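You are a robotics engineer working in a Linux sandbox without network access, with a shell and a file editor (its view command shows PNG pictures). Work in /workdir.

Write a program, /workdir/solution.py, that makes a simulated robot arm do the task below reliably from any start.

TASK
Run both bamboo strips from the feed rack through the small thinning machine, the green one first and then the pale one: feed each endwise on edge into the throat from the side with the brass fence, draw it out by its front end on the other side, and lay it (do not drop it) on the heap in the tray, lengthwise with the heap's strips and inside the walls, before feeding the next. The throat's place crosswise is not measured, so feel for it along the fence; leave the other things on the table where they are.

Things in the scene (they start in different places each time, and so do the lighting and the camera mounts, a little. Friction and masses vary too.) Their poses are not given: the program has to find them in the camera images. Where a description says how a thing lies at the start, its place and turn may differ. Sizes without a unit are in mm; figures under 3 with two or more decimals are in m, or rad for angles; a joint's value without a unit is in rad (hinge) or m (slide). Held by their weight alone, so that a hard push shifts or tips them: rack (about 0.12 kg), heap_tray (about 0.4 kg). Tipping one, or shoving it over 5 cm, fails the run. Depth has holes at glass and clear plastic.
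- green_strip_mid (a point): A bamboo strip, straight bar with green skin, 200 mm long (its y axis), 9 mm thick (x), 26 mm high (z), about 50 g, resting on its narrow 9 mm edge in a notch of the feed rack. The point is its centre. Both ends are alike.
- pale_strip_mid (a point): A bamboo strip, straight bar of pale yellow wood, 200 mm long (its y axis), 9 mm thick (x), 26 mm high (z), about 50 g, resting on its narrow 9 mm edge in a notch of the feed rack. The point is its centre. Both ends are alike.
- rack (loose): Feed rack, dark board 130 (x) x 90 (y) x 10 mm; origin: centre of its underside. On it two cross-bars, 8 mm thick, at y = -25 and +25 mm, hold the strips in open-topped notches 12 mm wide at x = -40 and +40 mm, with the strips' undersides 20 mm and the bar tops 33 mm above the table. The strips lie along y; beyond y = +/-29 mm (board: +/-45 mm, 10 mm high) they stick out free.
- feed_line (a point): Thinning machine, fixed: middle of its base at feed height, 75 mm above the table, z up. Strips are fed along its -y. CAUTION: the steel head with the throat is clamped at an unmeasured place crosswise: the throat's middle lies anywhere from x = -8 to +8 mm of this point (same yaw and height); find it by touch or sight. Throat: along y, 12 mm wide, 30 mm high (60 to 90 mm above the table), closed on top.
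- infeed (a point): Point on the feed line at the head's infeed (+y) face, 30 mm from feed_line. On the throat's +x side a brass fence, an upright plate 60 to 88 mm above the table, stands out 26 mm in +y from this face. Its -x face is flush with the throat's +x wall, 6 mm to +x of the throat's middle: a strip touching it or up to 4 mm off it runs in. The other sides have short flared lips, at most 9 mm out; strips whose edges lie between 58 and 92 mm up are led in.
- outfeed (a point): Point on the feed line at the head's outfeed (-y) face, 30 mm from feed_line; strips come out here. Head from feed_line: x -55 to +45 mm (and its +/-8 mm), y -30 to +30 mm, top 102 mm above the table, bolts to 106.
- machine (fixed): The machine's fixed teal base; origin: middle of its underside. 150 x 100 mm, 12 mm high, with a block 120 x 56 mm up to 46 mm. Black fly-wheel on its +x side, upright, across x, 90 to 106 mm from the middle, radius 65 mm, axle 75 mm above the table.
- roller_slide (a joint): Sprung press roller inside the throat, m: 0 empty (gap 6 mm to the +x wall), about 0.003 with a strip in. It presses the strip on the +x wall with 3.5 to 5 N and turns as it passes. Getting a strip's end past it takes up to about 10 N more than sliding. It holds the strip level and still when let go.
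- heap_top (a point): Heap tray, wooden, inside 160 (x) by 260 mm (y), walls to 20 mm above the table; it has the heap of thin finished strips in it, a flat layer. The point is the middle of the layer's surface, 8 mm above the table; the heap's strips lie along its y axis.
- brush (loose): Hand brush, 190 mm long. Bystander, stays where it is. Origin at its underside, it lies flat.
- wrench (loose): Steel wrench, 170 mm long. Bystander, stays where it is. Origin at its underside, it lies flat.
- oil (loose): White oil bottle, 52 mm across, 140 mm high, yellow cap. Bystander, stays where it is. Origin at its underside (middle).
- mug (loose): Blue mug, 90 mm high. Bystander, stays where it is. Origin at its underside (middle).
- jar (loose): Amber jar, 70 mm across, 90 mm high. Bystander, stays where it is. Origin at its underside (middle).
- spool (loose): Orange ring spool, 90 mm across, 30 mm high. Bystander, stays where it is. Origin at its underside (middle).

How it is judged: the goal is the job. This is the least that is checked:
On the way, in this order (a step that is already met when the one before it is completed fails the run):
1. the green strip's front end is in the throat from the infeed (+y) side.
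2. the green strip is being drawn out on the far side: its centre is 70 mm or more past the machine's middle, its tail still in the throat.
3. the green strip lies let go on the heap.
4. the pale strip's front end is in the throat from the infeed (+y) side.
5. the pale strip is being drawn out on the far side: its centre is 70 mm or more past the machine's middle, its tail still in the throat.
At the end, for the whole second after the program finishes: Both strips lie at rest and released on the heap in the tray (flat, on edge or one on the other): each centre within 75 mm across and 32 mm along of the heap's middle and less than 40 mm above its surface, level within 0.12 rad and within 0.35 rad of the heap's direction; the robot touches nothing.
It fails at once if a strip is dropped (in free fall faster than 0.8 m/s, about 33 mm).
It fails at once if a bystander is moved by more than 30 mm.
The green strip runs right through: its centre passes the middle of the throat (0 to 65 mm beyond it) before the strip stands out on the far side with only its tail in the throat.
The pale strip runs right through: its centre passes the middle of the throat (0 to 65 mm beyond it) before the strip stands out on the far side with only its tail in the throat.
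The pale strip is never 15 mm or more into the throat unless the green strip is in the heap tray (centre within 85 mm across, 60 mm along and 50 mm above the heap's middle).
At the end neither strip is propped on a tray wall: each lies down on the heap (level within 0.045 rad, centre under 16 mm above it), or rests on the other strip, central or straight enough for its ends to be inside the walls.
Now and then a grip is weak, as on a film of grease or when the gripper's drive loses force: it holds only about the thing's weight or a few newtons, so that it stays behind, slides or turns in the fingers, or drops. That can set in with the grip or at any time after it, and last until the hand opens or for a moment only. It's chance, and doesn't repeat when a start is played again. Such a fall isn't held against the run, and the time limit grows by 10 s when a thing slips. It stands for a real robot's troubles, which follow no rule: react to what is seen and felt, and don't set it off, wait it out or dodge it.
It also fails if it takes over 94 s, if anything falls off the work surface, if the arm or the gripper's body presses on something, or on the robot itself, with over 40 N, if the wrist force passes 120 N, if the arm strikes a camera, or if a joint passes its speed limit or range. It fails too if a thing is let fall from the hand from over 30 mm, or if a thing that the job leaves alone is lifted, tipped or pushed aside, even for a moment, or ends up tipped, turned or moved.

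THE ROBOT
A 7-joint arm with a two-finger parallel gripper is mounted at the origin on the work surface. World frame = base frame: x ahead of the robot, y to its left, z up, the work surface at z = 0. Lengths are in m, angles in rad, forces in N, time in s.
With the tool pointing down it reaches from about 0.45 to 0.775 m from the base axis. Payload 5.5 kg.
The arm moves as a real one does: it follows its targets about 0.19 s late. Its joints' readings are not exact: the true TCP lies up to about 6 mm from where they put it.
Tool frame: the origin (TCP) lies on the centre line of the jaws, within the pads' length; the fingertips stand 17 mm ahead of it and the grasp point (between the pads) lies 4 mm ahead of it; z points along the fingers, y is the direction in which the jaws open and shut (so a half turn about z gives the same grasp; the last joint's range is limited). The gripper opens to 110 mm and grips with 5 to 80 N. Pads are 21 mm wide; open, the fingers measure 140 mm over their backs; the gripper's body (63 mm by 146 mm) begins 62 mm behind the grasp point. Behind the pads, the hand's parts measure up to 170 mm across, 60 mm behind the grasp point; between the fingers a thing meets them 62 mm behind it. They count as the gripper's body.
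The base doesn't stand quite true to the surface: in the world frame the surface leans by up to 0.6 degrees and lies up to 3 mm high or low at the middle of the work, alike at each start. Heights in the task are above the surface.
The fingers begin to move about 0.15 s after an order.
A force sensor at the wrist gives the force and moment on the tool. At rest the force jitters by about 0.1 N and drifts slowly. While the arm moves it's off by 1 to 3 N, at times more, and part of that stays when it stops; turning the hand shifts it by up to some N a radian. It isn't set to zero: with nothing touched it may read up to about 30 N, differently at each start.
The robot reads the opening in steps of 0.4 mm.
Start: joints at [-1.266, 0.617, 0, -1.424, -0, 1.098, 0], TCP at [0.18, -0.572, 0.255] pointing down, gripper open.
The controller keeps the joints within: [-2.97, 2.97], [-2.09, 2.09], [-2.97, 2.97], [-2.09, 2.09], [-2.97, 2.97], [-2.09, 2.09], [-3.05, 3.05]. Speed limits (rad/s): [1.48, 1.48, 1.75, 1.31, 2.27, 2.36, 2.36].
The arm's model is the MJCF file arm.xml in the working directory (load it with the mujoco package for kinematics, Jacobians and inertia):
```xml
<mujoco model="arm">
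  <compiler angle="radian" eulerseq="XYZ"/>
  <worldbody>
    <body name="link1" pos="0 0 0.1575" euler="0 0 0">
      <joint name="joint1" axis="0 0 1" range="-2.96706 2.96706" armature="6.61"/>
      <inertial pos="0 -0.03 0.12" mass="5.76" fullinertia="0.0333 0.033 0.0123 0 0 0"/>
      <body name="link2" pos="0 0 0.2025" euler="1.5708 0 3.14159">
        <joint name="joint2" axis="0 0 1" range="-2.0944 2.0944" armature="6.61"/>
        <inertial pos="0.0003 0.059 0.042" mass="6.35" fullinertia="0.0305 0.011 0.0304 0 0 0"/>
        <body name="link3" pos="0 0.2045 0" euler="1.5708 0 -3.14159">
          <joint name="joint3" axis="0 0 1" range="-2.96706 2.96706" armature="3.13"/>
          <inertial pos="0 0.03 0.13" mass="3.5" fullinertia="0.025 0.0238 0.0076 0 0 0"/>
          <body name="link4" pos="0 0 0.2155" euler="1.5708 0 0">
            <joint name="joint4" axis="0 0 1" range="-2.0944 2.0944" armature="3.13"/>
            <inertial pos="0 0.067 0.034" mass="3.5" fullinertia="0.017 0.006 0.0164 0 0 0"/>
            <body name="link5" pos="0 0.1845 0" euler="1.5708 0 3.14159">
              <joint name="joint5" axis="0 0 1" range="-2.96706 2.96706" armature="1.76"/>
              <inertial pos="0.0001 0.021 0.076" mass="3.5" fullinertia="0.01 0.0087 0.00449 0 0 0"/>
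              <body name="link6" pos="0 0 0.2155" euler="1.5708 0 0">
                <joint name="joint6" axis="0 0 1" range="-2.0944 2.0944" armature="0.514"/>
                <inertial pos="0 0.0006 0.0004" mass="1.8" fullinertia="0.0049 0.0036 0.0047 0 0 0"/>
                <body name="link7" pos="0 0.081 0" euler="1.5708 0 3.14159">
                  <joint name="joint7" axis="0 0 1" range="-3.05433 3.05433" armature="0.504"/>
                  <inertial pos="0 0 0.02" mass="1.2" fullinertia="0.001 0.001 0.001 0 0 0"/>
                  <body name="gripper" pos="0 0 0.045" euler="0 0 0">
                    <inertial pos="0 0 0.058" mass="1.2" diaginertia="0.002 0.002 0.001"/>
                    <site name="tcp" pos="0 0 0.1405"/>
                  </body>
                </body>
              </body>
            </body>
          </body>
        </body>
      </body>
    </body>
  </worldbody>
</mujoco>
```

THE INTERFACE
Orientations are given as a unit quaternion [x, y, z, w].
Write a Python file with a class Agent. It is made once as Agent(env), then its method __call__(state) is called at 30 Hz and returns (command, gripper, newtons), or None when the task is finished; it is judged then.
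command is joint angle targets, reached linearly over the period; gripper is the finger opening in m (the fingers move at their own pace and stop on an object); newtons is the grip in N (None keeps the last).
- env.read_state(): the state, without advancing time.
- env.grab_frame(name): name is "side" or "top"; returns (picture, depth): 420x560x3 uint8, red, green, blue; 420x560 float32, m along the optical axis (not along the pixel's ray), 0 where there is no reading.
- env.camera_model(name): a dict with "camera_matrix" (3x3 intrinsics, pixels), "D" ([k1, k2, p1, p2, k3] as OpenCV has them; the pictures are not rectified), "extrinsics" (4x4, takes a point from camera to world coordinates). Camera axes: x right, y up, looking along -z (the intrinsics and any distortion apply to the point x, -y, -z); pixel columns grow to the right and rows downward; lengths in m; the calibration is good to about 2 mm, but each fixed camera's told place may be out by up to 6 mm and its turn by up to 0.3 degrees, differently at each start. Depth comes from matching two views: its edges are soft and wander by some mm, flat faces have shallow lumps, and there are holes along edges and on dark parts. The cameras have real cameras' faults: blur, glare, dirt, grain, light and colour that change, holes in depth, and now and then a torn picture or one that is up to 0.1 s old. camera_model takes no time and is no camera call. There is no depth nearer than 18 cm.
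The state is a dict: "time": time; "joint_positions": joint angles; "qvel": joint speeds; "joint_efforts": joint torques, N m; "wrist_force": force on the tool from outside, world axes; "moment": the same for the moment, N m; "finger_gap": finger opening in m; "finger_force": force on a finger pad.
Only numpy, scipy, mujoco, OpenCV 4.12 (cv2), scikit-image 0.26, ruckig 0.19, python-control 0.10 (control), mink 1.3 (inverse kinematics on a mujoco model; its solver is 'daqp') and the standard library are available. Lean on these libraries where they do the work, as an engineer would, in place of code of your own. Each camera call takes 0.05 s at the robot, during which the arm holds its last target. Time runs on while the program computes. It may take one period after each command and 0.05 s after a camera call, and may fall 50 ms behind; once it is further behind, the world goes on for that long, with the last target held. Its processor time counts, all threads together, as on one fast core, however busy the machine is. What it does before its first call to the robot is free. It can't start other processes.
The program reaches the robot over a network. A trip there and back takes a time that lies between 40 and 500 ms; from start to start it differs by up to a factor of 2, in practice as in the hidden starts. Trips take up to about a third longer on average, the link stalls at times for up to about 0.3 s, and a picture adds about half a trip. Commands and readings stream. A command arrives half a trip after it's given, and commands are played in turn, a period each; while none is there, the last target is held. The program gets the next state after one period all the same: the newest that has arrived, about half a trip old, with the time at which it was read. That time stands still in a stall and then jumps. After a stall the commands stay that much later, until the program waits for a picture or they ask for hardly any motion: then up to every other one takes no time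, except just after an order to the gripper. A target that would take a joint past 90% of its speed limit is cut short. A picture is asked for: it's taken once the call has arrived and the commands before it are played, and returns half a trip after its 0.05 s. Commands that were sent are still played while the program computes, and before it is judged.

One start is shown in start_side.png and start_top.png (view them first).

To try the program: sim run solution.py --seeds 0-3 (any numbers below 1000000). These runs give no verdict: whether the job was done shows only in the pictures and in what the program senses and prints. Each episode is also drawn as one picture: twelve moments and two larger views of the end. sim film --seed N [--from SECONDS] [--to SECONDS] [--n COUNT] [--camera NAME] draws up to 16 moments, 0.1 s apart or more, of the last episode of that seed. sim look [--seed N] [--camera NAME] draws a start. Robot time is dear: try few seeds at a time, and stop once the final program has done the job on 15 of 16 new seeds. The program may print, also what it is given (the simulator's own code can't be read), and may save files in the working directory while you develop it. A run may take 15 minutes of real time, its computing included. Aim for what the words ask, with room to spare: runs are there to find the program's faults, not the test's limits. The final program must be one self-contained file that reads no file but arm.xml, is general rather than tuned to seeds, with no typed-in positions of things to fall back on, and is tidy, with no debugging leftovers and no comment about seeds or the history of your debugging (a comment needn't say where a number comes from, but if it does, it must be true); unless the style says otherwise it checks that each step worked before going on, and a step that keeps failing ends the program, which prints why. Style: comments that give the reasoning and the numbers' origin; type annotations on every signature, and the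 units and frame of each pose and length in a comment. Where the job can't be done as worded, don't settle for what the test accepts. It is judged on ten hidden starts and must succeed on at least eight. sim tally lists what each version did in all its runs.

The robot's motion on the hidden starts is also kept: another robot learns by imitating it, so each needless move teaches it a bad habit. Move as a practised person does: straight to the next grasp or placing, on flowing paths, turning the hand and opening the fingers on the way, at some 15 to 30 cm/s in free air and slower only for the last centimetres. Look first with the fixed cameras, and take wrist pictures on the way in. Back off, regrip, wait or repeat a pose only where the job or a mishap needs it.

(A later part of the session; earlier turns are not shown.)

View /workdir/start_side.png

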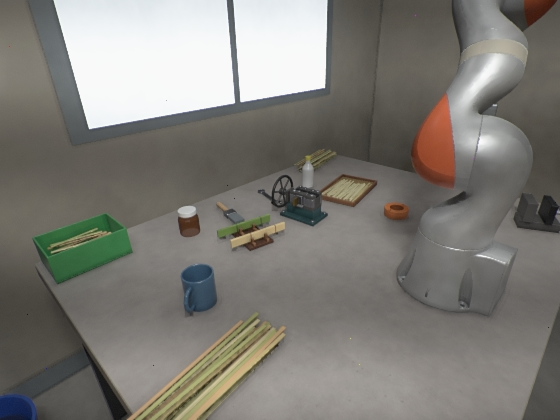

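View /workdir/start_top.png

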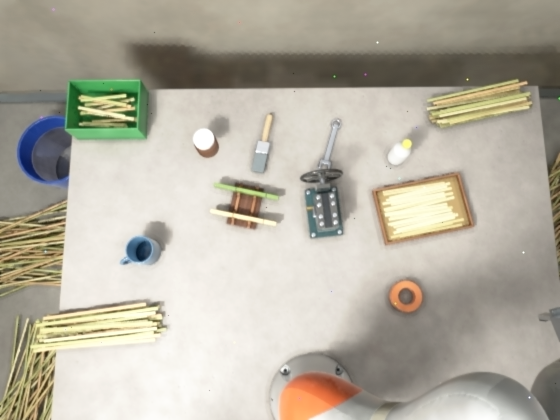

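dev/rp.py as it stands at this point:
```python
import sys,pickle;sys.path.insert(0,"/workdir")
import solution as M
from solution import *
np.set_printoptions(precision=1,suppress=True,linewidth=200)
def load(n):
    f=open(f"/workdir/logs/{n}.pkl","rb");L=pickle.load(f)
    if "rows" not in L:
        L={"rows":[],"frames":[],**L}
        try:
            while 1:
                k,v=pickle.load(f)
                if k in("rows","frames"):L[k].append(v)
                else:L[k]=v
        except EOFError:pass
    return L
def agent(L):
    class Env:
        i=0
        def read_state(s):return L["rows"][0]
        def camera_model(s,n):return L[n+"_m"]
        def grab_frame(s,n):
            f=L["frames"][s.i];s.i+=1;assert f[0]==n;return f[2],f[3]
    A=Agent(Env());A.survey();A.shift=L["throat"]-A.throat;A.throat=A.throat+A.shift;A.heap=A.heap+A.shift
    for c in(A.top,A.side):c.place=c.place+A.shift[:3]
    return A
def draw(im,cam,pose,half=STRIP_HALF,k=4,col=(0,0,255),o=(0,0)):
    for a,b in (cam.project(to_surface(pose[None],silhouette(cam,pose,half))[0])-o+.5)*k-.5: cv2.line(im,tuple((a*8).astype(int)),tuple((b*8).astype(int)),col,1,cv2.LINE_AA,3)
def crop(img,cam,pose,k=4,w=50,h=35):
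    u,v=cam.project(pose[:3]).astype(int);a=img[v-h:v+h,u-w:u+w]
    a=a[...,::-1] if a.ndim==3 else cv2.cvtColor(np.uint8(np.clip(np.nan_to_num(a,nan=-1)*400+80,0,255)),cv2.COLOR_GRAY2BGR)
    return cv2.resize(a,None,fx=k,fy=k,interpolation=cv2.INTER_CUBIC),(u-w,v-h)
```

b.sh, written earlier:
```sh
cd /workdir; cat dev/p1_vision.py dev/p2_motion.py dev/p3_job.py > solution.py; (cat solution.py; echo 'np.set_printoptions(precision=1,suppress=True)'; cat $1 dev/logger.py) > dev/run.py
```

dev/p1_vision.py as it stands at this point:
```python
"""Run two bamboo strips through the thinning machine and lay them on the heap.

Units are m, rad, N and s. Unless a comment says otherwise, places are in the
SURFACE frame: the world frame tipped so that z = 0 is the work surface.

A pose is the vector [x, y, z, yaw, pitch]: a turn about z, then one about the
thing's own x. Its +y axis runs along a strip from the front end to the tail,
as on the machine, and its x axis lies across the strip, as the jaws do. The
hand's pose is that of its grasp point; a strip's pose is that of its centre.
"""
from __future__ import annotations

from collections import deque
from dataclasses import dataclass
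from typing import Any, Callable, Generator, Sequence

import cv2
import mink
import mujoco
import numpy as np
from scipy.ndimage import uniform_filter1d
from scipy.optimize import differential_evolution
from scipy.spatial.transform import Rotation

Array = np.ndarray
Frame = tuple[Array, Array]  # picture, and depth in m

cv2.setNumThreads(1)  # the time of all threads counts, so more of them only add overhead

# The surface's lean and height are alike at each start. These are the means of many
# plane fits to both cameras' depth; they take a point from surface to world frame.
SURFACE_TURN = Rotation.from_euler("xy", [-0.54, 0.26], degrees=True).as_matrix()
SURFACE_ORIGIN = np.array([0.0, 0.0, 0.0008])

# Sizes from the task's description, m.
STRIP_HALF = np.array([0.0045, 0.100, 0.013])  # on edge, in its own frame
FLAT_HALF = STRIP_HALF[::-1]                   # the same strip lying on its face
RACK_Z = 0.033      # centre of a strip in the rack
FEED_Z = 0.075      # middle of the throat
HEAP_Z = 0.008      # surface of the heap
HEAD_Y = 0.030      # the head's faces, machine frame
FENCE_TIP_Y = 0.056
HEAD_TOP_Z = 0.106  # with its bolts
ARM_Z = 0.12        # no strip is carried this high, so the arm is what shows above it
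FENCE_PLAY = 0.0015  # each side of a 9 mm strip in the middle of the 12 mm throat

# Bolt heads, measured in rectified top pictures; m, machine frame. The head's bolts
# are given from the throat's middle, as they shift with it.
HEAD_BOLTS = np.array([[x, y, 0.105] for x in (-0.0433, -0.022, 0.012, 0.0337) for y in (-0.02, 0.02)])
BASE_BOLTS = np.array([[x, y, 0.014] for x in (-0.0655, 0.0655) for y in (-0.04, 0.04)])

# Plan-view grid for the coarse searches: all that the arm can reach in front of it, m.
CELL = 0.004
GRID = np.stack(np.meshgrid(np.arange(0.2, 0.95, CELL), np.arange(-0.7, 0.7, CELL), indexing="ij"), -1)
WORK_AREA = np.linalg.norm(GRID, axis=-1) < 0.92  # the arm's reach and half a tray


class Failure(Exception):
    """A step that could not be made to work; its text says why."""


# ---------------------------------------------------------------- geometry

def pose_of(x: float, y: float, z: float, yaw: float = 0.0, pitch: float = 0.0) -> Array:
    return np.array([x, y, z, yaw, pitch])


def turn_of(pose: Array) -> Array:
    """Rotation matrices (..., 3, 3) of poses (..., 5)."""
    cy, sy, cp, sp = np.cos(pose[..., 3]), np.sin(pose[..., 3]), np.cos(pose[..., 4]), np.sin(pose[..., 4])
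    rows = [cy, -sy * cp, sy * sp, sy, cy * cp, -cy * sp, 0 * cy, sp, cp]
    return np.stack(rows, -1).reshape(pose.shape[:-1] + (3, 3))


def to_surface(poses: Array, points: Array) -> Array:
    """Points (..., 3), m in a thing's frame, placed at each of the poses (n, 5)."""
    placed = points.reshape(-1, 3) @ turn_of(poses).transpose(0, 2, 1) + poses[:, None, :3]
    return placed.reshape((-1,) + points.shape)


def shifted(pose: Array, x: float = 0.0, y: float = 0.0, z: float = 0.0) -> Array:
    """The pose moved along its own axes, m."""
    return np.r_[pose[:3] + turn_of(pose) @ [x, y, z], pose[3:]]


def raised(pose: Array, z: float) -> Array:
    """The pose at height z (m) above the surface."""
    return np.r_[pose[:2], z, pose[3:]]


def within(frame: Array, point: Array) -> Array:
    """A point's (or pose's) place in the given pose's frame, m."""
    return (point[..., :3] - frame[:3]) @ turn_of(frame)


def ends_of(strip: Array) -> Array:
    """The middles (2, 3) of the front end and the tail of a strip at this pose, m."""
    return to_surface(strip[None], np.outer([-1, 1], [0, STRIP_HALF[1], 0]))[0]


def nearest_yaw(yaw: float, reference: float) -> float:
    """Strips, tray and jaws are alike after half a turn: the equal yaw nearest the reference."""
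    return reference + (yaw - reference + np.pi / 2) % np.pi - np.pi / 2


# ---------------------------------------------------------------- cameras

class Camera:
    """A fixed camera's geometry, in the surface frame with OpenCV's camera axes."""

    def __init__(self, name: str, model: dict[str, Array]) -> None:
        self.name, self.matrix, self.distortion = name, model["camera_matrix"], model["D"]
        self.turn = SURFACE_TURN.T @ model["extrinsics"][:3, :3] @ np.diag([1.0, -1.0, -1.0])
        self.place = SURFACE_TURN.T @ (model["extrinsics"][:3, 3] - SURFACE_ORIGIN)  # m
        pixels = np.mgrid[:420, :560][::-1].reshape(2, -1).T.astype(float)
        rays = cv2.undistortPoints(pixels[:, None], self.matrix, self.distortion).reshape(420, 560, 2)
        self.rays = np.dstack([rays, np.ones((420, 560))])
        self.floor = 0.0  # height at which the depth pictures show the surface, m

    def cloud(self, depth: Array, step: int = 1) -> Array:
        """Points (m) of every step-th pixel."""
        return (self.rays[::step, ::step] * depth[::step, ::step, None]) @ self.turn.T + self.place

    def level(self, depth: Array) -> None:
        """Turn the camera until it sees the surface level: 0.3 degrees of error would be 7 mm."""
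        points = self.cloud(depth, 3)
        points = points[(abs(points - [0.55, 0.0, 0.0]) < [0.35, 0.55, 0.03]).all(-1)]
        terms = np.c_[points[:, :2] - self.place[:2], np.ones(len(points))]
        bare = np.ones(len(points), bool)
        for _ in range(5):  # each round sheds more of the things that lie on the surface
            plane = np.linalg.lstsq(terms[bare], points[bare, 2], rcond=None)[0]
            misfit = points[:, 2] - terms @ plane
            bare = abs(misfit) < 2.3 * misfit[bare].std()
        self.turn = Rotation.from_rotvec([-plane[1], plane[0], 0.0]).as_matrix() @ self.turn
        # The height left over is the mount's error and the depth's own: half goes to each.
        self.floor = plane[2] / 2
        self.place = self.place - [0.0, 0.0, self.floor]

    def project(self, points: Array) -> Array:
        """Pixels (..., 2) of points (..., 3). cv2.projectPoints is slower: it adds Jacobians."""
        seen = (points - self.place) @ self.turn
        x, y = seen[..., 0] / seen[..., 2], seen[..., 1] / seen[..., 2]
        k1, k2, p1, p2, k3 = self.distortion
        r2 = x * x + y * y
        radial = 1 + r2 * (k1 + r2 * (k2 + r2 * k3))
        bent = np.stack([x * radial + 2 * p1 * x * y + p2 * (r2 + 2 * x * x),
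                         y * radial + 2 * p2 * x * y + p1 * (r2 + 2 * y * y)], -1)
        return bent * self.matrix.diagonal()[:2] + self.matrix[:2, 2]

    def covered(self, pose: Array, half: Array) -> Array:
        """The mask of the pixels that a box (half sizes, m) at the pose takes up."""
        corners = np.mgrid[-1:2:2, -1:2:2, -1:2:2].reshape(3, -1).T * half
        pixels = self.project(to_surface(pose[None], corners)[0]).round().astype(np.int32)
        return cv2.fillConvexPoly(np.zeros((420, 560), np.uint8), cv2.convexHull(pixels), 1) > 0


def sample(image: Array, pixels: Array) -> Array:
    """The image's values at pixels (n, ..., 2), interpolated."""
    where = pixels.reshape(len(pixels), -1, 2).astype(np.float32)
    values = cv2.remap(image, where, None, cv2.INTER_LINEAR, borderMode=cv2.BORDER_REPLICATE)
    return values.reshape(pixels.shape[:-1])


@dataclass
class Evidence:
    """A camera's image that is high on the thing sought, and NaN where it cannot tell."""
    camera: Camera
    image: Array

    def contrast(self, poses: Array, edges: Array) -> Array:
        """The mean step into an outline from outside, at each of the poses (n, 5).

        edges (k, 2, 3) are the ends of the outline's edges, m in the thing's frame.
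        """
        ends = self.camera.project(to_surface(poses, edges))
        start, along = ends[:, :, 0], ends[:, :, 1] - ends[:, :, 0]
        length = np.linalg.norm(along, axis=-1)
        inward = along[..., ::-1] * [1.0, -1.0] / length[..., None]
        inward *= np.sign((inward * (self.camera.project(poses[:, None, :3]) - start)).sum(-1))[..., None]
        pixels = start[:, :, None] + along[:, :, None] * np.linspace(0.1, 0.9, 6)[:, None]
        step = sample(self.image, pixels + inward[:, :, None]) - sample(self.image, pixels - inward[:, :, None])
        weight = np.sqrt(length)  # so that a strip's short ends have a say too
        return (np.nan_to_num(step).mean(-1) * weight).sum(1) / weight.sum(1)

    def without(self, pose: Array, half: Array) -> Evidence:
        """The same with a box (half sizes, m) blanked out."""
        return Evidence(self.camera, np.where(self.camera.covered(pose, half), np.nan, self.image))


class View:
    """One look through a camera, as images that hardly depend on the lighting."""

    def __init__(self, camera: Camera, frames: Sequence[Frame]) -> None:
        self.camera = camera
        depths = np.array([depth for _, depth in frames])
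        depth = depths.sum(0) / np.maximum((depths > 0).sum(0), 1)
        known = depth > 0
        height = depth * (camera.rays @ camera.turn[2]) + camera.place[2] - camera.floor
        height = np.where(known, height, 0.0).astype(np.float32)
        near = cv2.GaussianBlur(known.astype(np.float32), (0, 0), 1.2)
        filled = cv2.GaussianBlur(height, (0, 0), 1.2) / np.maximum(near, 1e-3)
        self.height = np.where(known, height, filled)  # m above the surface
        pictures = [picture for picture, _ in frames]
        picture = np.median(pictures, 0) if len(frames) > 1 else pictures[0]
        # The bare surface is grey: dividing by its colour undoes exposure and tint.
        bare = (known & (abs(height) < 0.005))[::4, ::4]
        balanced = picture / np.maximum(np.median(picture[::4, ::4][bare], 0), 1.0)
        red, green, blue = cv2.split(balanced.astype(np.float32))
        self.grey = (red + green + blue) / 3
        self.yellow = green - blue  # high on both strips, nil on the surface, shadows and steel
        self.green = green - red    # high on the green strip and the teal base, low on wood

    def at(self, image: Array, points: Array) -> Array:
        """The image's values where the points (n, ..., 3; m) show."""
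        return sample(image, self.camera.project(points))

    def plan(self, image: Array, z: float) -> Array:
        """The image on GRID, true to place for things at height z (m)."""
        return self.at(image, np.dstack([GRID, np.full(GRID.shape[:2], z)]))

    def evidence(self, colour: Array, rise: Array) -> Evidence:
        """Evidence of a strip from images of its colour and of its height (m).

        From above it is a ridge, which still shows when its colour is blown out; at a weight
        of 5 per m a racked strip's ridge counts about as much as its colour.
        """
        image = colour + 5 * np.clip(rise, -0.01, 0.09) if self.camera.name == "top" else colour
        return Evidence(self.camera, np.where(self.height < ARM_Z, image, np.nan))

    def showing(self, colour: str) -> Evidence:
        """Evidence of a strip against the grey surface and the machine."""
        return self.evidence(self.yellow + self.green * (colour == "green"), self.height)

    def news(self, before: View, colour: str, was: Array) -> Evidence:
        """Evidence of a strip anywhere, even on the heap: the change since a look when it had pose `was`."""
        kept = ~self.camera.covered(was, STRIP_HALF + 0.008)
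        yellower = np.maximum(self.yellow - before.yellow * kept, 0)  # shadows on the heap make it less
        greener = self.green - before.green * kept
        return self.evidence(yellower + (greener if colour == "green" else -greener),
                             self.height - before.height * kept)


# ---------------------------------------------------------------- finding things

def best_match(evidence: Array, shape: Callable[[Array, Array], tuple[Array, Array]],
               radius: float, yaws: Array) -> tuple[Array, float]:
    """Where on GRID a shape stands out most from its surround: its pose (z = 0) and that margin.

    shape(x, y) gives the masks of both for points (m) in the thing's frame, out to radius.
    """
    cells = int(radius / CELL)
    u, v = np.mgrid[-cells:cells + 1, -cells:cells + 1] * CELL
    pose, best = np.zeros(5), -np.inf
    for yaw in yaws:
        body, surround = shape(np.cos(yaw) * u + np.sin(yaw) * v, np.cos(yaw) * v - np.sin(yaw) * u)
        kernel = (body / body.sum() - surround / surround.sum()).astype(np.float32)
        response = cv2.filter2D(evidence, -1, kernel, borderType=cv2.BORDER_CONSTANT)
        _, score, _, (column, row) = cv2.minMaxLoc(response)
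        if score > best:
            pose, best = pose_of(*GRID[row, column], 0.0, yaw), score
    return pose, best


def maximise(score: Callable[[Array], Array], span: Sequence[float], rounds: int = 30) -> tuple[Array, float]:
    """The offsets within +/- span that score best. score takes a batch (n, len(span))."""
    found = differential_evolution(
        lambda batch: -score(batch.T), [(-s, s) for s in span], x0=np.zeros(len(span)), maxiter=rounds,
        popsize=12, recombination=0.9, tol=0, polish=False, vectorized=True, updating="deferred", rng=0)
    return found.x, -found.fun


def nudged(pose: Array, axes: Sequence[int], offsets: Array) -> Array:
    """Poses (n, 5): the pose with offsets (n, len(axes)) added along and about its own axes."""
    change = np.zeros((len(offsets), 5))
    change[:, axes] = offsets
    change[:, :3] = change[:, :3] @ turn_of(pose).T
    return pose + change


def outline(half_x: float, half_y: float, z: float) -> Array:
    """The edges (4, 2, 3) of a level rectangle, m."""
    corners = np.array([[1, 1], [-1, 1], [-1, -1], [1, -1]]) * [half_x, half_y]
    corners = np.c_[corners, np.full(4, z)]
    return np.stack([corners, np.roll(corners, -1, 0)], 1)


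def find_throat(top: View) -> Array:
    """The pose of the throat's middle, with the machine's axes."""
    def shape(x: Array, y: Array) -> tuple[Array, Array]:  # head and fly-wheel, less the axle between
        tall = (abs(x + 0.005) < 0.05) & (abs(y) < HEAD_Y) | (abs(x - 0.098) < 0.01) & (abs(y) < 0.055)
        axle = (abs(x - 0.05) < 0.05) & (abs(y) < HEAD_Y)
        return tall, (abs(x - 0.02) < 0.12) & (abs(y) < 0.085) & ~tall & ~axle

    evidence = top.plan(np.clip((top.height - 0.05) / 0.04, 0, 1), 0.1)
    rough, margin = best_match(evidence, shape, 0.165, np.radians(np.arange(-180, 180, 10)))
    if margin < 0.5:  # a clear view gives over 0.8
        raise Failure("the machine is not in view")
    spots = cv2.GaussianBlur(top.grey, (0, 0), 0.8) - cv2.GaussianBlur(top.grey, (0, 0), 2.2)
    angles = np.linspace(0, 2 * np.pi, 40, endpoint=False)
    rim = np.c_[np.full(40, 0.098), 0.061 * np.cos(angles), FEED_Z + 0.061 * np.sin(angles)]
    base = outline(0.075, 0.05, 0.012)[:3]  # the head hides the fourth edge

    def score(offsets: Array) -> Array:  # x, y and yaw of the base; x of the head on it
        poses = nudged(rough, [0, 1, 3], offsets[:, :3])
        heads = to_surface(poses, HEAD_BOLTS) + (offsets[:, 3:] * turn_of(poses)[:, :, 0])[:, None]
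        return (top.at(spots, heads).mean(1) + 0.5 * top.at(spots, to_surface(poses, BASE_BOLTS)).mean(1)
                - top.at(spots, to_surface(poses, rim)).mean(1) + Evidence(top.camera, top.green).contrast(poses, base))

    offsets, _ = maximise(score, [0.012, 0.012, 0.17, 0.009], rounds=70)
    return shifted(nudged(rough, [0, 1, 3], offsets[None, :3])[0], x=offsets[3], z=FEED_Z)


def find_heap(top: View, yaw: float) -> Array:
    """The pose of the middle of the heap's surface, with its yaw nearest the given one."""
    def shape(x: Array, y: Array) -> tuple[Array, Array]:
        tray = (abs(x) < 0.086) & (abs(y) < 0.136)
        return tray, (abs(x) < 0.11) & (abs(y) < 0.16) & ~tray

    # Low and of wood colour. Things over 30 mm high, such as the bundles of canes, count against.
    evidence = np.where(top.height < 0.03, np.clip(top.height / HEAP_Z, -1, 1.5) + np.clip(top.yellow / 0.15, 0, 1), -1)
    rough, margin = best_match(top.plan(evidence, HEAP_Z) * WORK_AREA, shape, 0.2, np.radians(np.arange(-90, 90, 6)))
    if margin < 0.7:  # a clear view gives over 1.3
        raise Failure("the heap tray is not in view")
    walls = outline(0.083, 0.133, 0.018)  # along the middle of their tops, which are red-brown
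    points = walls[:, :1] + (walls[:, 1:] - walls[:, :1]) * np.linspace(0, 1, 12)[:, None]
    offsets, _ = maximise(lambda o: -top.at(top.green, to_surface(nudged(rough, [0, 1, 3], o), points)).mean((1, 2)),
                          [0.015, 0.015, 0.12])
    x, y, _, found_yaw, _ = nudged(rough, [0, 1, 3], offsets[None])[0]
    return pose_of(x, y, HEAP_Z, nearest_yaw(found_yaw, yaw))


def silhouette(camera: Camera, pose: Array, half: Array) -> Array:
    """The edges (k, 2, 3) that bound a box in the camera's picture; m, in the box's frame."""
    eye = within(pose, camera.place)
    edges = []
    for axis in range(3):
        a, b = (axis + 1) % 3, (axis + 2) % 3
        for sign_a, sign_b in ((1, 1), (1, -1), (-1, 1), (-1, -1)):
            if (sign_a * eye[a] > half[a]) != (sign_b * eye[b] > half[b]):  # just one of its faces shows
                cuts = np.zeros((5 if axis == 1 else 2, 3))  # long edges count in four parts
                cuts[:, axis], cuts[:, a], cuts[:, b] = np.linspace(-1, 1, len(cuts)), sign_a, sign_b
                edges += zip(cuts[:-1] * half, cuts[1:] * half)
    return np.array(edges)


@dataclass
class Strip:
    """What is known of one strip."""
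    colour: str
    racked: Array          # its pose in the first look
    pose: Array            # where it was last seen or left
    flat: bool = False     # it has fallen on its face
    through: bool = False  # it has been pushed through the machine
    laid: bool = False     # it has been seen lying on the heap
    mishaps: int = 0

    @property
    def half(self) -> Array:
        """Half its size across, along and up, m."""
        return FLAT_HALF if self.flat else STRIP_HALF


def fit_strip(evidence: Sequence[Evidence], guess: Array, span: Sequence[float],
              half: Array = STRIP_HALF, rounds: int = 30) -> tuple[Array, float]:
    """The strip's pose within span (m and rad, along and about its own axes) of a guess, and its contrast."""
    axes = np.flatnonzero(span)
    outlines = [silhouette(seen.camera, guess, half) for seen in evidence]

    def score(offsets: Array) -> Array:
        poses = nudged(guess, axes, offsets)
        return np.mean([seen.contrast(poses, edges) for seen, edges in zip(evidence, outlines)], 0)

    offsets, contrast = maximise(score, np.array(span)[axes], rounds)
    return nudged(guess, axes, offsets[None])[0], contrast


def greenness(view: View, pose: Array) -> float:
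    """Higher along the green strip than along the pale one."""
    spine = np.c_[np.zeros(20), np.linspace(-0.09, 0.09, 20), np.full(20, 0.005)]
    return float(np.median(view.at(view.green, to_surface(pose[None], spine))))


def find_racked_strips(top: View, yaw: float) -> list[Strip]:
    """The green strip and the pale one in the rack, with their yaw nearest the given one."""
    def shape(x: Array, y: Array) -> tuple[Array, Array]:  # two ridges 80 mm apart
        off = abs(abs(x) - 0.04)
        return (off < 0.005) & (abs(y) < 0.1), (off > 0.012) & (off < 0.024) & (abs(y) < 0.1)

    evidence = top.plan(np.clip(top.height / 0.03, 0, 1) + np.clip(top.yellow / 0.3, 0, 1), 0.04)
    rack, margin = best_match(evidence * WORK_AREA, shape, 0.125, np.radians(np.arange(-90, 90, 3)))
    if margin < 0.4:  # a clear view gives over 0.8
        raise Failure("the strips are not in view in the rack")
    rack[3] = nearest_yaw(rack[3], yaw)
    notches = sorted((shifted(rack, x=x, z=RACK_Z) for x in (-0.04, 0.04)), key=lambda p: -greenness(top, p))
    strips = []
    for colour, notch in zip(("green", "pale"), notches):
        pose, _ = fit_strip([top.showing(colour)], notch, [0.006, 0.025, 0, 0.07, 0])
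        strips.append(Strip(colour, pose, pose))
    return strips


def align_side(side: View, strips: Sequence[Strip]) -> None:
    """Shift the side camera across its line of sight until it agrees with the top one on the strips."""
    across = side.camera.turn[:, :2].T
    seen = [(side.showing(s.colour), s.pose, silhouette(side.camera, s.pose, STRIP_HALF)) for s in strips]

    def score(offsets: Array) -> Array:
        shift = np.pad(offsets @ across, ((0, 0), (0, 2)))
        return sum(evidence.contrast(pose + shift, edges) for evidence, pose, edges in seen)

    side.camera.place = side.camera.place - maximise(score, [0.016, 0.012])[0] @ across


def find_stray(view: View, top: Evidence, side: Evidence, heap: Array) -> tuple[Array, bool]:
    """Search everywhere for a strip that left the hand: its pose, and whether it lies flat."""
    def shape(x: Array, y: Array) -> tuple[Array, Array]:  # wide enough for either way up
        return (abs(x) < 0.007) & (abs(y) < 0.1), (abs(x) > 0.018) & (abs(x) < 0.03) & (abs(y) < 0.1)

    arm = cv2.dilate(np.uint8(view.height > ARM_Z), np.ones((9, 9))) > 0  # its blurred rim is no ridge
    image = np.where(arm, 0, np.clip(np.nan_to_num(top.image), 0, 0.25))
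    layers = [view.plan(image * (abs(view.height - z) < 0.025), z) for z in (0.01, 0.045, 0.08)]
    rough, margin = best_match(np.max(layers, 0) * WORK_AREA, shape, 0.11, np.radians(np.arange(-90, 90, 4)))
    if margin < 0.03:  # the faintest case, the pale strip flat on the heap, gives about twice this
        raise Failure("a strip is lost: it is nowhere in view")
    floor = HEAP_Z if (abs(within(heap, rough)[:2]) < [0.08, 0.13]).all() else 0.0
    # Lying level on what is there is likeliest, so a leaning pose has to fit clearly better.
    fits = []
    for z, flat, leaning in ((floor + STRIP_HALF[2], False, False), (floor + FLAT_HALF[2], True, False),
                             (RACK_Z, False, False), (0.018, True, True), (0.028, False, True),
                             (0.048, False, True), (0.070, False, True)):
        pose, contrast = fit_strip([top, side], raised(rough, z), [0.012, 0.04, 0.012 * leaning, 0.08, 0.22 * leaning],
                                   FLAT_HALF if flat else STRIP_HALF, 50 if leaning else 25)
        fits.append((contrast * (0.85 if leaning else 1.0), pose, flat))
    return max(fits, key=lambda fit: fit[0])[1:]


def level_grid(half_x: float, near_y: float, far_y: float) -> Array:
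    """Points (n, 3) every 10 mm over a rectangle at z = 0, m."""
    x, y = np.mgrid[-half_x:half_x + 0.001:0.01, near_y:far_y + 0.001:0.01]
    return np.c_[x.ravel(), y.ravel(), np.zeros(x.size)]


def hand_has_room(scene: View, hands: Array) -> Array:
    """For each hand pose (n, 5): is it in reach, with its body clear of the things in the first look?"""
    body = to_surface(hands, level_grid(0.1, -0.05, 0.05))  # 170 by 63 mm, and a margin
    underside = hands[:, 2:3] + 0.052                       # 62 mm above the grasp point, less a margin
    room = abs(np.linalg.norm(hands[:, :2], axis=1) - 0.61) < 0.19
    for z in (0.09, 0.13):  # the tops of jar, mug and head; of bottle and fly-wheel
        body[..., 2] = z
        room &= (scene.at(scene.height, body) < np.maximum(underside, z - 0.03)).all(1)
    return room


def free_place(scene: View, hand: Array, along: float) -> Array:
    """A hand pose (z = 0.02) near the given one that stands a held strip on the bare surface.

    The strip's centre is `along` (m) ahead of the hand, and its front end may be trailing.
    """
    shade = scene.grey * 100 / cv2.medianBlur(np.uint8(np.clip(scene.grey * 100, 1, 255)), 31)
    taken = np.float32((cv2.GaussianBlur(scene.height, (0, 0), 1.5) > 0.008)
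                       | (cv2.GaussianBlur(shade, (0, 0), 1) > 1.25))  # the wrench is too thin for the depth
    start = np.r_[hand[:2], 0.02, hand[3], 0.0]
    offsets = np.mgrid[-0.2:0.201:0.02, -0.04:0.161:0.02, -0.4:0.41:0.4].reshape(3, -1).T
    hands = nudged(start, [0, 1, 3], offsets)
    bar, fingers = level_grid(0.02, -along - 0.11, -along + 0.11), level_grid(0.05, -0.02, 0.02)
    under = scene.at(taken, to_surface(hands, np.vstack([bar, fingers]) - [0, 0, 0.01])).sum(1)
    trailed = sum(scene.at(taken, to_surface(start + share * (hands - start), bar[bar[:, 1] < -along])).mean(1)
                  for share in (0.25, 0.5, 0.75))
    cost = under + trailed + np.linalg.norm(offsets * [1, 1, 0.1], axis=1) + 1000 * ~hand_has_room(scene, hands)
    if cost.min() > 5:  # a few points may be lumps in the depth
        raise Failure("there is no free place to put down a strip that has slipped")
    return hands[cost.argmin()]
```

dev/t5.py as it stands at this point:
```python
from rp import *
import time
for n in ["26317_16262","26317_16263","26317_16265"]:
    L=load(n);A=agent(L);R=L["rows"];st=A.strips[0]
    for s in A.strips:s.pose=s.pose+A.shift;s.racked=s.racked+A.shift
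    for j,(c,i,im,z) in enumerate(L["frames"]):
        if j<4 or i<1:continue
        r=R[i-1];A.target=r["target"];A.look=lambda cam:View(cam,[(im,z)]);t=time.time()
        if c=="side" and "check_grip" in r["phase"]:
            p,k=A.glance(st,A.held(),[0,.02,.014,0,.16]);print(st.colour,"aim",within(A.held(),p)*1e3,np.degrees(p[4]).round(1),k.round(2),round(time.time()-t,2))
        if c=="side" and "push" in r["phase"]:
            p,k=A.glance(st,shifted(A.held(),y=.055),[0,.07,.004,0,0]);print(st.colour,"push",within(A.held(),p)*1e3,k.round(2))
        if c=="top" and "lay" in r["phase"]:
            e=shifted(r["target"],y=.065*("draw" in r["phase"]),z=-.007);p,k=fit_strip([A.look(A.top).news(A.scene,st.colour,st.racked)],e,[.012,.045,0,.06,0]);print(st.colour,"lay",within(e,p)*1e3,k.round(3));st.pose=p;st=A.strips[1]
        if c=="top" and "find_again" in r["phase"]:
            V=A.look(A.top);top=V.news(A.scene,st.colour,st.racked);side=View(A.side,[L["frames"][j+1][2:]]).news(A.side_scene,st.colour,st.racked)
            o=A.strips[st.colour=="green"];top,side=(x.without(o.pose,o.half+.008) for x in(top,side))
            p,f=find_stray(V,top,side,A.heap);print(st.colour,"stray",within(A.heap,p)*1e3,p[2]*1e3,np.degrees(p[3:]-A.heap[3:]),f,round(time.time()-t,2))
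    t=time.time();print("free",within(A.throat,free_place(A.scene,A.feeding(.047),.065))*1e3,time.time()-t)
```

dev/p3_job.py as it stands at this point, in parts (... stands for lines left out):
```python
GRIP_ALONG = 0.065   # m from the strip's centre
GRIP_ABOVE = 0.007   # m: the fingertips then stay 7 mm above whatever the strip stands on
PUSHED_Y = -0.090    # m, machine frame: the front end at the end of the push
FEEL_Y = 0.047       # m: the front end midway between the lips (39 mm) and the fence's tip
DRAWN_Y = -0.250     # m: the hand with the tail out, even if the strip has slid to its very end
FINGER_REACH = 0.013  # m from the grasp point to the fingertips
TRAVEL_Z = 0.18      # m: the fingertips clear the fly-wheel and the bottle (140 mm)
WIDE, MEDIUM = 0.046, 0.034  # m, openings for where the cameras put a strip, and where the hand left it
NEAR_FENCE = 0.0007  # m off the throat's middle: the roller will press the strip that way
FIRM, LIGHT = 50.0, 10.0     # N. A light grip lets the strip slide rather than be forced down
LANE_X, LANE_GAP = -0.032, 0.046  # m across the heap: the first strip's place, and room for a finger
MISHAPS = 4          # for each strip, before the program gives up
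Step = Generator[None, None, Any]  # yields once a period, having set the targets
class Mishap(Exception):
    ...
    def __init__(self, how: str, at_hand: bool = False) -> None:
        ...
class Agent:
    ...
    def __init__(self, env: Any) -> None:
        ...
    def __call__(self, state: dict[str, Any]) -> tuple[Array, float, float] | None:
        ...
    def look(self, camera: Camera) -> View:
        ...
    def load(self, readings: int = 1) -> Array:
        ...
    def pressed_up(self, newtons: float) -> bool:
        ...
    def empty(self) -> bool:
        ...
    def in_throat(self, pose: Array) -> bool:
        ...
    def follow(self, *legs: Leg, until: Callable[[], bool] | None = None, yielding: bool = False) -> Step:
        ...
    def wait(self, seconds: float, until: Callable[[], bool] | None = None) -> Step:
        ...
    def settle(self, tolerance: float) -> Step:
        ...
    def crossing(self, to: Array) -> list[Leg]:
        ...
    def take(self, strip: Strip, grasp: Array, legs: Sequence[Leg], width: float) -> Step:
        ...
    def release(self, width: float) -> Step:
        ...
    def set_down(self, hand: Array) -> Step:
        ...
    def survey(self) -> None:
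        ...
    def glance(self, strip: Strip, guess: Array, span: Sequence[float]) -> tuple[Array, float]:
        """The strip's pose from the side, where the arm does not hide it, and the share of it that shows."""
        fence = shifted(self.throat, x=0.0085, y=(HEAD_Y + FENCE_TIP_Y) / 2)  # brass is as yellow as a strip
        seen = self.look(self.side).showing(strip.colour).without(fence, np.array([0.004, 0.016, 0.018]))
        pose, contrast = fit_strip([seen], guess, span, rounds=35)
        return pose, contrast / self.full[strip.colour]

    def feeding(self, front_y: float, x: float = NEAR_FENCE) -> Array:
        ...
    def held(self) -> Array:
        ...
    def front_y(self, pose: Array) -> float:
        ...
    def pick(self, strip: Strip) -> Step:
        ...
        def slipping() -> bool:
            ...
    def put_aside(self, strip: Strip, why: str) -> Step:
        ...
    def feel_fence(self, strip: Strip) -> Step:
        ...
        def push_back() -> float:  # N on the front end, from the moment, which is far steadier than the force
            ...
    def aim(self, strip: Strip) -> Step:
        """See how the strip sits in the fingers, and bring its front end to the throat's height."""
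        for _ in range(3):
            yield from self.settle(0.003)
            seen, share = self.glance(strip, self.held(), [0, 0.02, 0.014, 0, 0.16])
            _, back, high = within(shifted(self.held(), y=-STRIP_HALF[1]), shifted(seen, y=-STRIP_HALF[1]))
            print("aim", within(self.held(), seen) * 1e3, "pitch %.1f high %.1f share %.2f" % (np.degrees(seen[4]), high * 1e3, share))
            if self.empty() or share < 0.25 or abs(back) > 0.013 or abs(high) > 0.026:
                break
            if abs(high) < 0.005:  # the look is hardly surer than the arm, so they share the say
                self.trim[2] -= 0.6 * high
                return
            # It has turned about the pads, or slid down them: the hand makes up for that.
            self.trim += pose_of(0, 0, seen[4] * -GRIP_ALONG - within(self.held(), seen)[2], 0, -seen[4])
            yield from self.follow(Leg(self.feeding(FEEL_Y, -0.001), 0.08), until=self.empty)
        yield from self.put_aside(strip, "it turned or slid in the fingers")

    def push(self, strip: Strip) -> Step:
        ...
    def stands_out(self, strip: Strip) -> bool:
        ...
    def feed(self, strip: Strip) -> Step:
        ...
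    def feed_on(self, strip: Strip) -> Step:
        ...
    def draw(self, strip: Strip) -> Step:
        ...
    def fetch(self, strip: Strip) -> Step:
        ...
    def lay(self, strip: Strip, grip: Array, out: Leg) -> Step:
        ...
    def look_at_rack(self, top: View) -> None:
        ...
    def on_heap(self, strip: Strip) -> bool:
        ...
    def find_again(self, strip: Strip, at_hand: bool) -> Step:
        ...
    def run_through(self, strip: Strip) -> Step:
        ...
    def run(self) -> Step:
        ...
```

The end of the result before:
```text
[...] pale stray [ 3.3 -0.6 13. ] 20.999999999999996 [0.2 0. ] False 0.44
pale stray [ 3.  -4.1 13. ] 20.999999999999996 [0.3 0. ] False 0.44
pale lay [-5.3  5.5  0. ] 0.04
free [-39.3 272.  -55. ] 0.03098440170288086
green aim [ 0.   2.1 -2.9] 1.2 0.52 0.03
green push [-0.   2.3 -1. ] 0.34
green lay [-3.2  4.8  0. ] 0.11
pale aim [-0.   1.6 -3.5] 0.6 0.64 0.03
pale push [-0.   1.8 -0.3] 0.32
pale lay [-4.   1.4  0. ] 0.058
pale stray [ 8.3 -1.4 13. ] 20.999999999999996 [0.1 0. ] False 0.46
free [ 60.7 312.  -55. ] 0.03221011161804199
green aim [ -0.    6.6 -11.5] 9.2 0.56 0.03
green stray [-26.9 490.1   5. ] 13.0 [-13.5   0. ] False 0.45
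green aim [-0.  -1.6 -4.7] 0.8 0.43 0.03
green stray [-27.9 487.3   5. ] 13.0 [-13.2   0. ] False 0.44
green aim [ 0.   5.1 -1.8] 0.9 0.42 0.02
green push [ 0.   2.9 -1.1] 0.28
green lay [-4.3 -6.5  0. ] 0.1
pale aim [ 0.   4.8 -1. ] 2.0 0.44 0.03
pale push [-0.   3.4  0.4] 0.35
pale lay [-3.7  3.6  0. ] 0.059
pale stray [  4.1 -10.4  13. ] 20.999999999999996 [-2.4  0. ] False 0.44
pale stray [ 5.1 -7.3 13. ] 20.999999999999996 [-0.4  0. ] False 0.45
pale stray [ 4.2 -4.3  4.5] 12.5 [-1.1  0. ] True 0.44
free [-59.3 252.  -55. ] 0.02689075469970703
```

```bash
cd /workdir; python - <<'E'
s=open("dev/p1_vision.py").read()
s=s.replace('''        weight = np.sqrt(length)  # so that a strip's short ends have a say too
        return (np.nan_to_num(step).mean(-1) * weight).sum(1) / weight.sum(1)
''','''        weight = np.sqrt(length)[..., None] / step.shape[-1]  # so that a strip's short ends have a say too
        shown = (weight * np.isfinite(step)).sum((1, 2))
        # Hidden parts are left out, or the fit would shy away from them; but a sliver proves little.
        return np.nansum(step * weight, (1, 2)) / np.maximum(shown, 0.4 * np.sqrt(length).sum(1))
''')
open("dev/p1_vision.py","w").write(s)
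E
sh dev/b.sh; python dev/t5.py | grep -v "stray\|free"
cat > dev/t6.py <<'E'
from rp import *
for n in ["25144_13042","25144_13043","26317_16262","26317_16263","26317_16265"]:
    L=load(n);A=agent(L);R=L["rows"];st=A.strips[0]
    for j,(c,i,im,z) in enumerate(L["frames"]):
        if j<4 or i<1:continue
        r=R[i-1];A.target=r["target"]
        if c=="top" and "lay" in r["phase"]:st=A.strips[1]
        if c=="side" and ("check_grip" in r["phase"] or r["phase"]=="carry"):
            V=View(A.side,[(im,z)]);E0=V.showing(st.colour);fence=shifted(A.throat,x=.0085,y=.043);o=[]
            nomask=Evidence(A.side,V.yellow+V.green*(st.colour=="green"))
            for E in(E0,E0.without(fence,np.array([.004,.016,.018])),nomask,nomask.without(fence,np.array([.004,.016,.018]))):
                p,k=fit_strip([E],A.held(),[0,.02,.014,0,.16],rounds=50);f=within(A.held(),ends_of(p))*1e3;o.append("y%5.1f front%5.1f tail%5.1f |"%(f[:,1].mean(),f[0,2],f[1,2]))
            print(n,st.colour[0],*o)
E
python dev/t6.py
```

```text
green aim [0.  1.  3.2] 0.4 0.52 0.03
green push [0.  0.7 3.2] 0.4
green lay [-4.5 -4.6  0. ] 0.135
pale aim [0.  5.2 2. ] 1.2 0.66 0.03
pale push [0.  1.1 2.3] 0.48
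pale lay [ -3.4 -40.4   0. ] 0.089
pale lay [-5.6 -2.5  0. ] 0.083
green aim [-0.   1.5 -1.2] 0.3 0.61 0.04
green push [-0.   2.7 -0.7] 0.45
green lay [-3.8  3.5  0. ] 0.168
pale aim [-0.  -2.6 -2.4] -0.1 0.77 0.03
pale push [ 0.   1.8 -0.4] 0.43
pale lay [-4.3  1.6  0. ] 0.096
green aim [ -0.    5.9 -10. ] 9.0 0.62 0.03
green aim [ 0.  -1.6 -4.6] 0.8 0.6 0.03
green aim [-0.   3.1 -0.6] 0.1 0.6 0.03
green push [ 0.   2.9 -0.6] 0.48
green lay [-4.5 -7.   0. ] 0.127
pale aim [-0.   4.8 -0.6] 2.0 0.66 0.03
pale push [-0.   3.5  0.4] 0.59
pale lay [-3.8 -3.2  0. ] 0.074
25144_13042 g y -2.0 front  5.4 tail  6.0 | y -2.1 front  5.2 tail  6.3 | y -2.0 front  4.2 tail  5.9 | y -2.1 front  3.9 tail  6.1 |
25144_13043 g y  0.2 front -1.5 tail -3.3 | y -0.6 front -1.8 tail -3.6 | y -0.3 front -1.2 tail -2.6 | y -2.8 front -1.3 tail -2.6 |
26317_16262 g y  1.0 front  2.8 tail  3.4 | y  0.9 front  2.3 tail  3.5 | y  1.1 front  1.4 tail  3.2 | y  1.0 front  0.4 tail  3.5 |
26317_16262 p y  4.6 front  3.7 tail  2.9 | y  5.2 front  0.0 tail  4.1 | y  4.4 front  3.3 tail  2.5 | y  5.3 front -0.9 tail  4.1 |
26317_16263 g y  1.6 front -0.2 tail -0.8 | y  1.5 front -1.8 tail -0.6 | y  1.8 front -0.3 tail -0.8 | y  2.0 front  0.2 tail -1.1 |
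26317_16263 p y -3.1 front  1.3 tail -4.9 | y -2.6 front -2.2 tail -2.7 | y -1.5 front  0.9 tail -3.4 | y  0.9 front -1.6 tail -1.8 |
26317_16265 g y  5.7 front-25.8 tail  5.6 | y  5.9 front-25.7 tail  5.7 | y  5.7 front-25.5 tail  5.8 | y  5.2 front-24.8 tail  5.6 |
26317_16265 g y -1.5 front -6.3 tail -3.1 | y -1.6 front -5.9 tail -3.5 | y -1.6 front -6.5 tail -3.4 | y -2.3 front -6.5 tail -3.6 |
26317_16265 g y  0.6 front -1.5 tail -1.0 | y  3.0 front -0.5 tail -0.5 | y  1.8 front -2.9 tail -0.8 | y  3.0 front -4.1 tail -0.2 |
26317_16265 p y  1.5 front -0.2 tail  0.8 | y  4.8 front -4.1 tail  2.8 | y  1.0 front -1.1 tail  0.7 | y  4.8 front -4.4 tail  2.7 |
```

```bash
cd /workdir; python - <<'E'
s=open("dev/p1_vision.py").read()
a=s.index("        weight = np.sqrt(length)[..., None]");b=s.index("\n    def without")
s=s[:a]+'''        weight = np.sqrt(length)  # so that a strip's short ends have a say too
        return (np.nan_to_num(step).mean(-1) * weight).sum(1) / weight.sum(1)
'''+s[b:]
s=s.replace('''        image = colour + 5 * np.clip(rise, -0.01, 0.09) if self.camera.name == "top" else colour
        return Evidence(self.camera, np.where(self.height < ARM_Z, image, np.nan))''','''        if self.camera.name != "top":
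            return Evidence(self.camera, colour)
        return Evidence(self.camera, np.where(self.height < ARM_Z, colour + 5 * np.clip(rise, -0.01, 0.09), np.nan))''')
open("dev/p1_vision.py","w").write(s)
s=open("dev/p3_job.py").read()
a=s.index("        fence = shifted(self.throat, x=0.0085");b=s.index("        return pose, contrast / self.full")
s=s[:a]+"        pose, contrast = fit_strip([self.look(self.side).showing(strip.colour)], guess, span, rounds=35)\n"+s[b:]
s=s.replace("0.6 * high","0.5 * high")
open("dev/p3_job.py","w").write(s)
E
sh dev/b.sh; python dev/t5.py | grep -v "free"; sim run dev/run.py --seeds 0-3
```

```text
green aim [0.  1.1 2.3] 0.5 0.54 0.03
green push [0.  0.6 2.6] 0.28
green lay [-3.6 -1.1  0. ] 0.095
pale aim [0.  4.4 2.9] -0.2 0.66 0.03
pale push [0.  1.1 2.3] 0.32
pale lay [-3.4  1.7  0. ] 0.059
pale stray [ 7.1 -2.9 13. ] 20.999999999999996 [0.5 0. ] False 0.47
pale stray [ 2.6  1.5 13. ] 20.999999999999996 [0.1 0. ] False 0.46
pale stray [ 3.3 -0.6 13. ] 20.999999999999996 [0.2 0. ] False 0.45
pale stray [ 3.  -4.1 13. ] 20.999999999999996 [0.3 0. ] False 0.45
pale lay [-5.3  5.5  0. ] 0.04
green aim [-0.   1.9 -0.5] -0.2 0.71 0.03
green push [-0.   2.  -1.1] 0.37
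green lay [-3.2  4.8  0. ] 0.11
pale aim [ 0.  -1.7 -1.3] -1.2 0.81 0.03
pale push [ 0.   2.3 -0.8] 0.39
pale lay [-4.   1.4  0. ] 0.058
pale stray [ 8.3 -1.4 13. ] 20.999999999999996 [0.1 0. ] False 0.47
green aim [ 0.   5.9 -9.9] 9.0 0.63 0.03
green stray [-26.9 490.1   5. ] 13.0 [-13.5   0. ] False 0.46
green aim [-0.  -1.5 -5. ] 0.9 0.58 0.02
green stray [-27.9 487.3   5. ] 13.0 [-13.2   0. ] False 0.46
green aim [ 0.   1.8 -1.8] 0.6 0.57 0.03
green push [ 0.   3.  -0.3] 0.32
green lay [-4.3 -6.5  0. ] 0.1
pale aim [-0.   1.  -0.4] 0.5 0.59 0.03
pale push [-0.   3.4  0.3] 0.4
pale lay [-3.7  3.6  0. ] 0.059
pale stray [  4.1 -10.4  13. ] 20.999999999999996 [-2.4  0. ] False 0.46
pale stray [ 5.1 -7.3 13. ] 20.999999999999996 [-0.4  0. ] False 0.45
pale stray [ 4.2 -4.3  4.5] 12.5 [-1.1  0. ] True 0.45
seed 0: ran (36.82 s, 0.64 s of it while the program computed)
  peaks (forces smoothed over 0.04 s; joint_speed as a share of its limit): {'wrist_N': 19.4, 'joint_speed': 0.57}
  printed:
    LOG 26754_23812
    lift [45.8 39.2 39.  47. ]
    fence [-4.3 -0.3 -0. ]
    aim [-0.  -3.1  2.7] pitch 0.9 high 1.0 share 0.56
    pushed [-0.   1.6  0.9] 0.28323459910744947
    laid [-3.  -7.4  0. ] 0.10245075437052384
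    rack [9.6 2.2 0. ] [3.4]
    lift [42.5 36.4 40.6 34.8]
    aim [-0.  -1.3  1.2] pitch 0.5 high 0.4 share 0.72
    pushed [0.  1.8 1.6] 0.377534866082119
    laid [-2.1 -3.6  0. ] 0.06192759416194451
    Both strips lie on the heap.
seed 1: ran (33.93 s, 0.62 s of it while the program computed)
  peaks (forces smoothed over 0.04 s; joint_speed as a share of its limit): {'wrist_N': 21.54, 'joint_speed': 0.43}
  printed:
    LOG 26754_23813
    lift [39.  44.1 36.9 39.7]
    fence [ 0.9 -0.1  0. ]
    aim [-0.   2.2  0.7] pitch 0.8 high -0.8 share 0.72
    pushed [ 0.   5.6 -0.3] 0.35503908577364174
    laid [-3.8 -3.9  0. ] 0.10465057379271171
    rack [-0.6  1.2  0. ] [1.1]
    lift [44.5 35.4 35.9 31.9]
    aim [ 0.  -2.4 -0.6] pitch -0.6 high 0.5 share 0.85
    pushed [-0.   5.1  0.2] 0.38899570345701173
    laid [-4.1 -1.3  0. ] 0.061050599651162725
    Both strips lie on the heap.
seed 2: ran (48.42 s, 1.08 s of it while the program computed)
  peaks (forces smoothed over 0.04 s; joint_speed as a share of its limit): {'wrist_N': 20.57, 'joint_speed': 0.54}
  printed:
    LOG 26754_23815
    lift [22.9 27.8 30.  26.9]
    fence [-4.2 -0.4 -0. ]
    aim [-0.   4.2  3.4] pitch 1.4 high 0.9 share 0.55
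    pushed [0.  2.5 0.7] 0.31196198869319797
    laid [ -1.8 -12.2   0. ] 0.09690941090553615
    rack [8.2 2.8 0. ] [1.2]
      [force dip 5.0 N at 24.2 in feed/pick/follow]
    lift [-1.3  9.1  4.7  0.9]
    The pale strip: it slipped as it was lifted.
    stray [ 66.6 346.6 -42. ] [-30.4   0. ] False
    lift [41.8 39.8 38.9 33.4]
    aim [0.  1.9 1.7] pitch 0.2 high 1.4 share 0.63
    pushed [0.  6.1 0.5] 0.3601005349485862
    laid [-2.1 -5.2  0. ] 0.05811592153775958
    Both strips lie on the heap.
seed 3: ran (37.39 s, 0.62 s of it while the program computed)
  peaks (forces smoothed over 0.04 s; joint_speed as a share of its limit): {'wrist_N': 19.43, 'joint_speed': 0.53}
  printed:
    LOG 26754_23817
    lift [26.4 25.9 30.8 23.7]
    fence [-2.1  0.1 -0. ]
    aim [0.  0.6 2. ] pitch 0.5 high 1.0 share 0.67
    pushed [0.  3.  1.4] 0.36439273673449946
    laid [-0.8 -2.4  0. ] 0.10379003246793726
    rack [6.  0.9 0. ] [-0.]
    lift [ -9.9 -14.2 -16.8  26.4]
    The pale strip: it slipped as it was lifted.
    at hand [ 3.2 -0.4  0. ] 0.0 0.7652210904656971
    lift [34.4 30.8 27.9 28.2]
    aim [0.  6.1 0.2] pitch 0.7 high -1.0 share 0.88
    pushed [0.  5.  2.4] 0.5376859253886905
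    laid [-3.1 -5.4  0. ] 0.04279316067862059
    Both strips lie on the heap.
seed 0 drawn, picture: /workdir/pics/film_22_0.png
seed 1 drawn, picture: /workdir/pics/film_22_1.png
seed 2 drawn, picture: /workdir/pics/film_22_2.png
seed 3 drawn, picture: /workdir/pics/film_22_3.png
4 run
```

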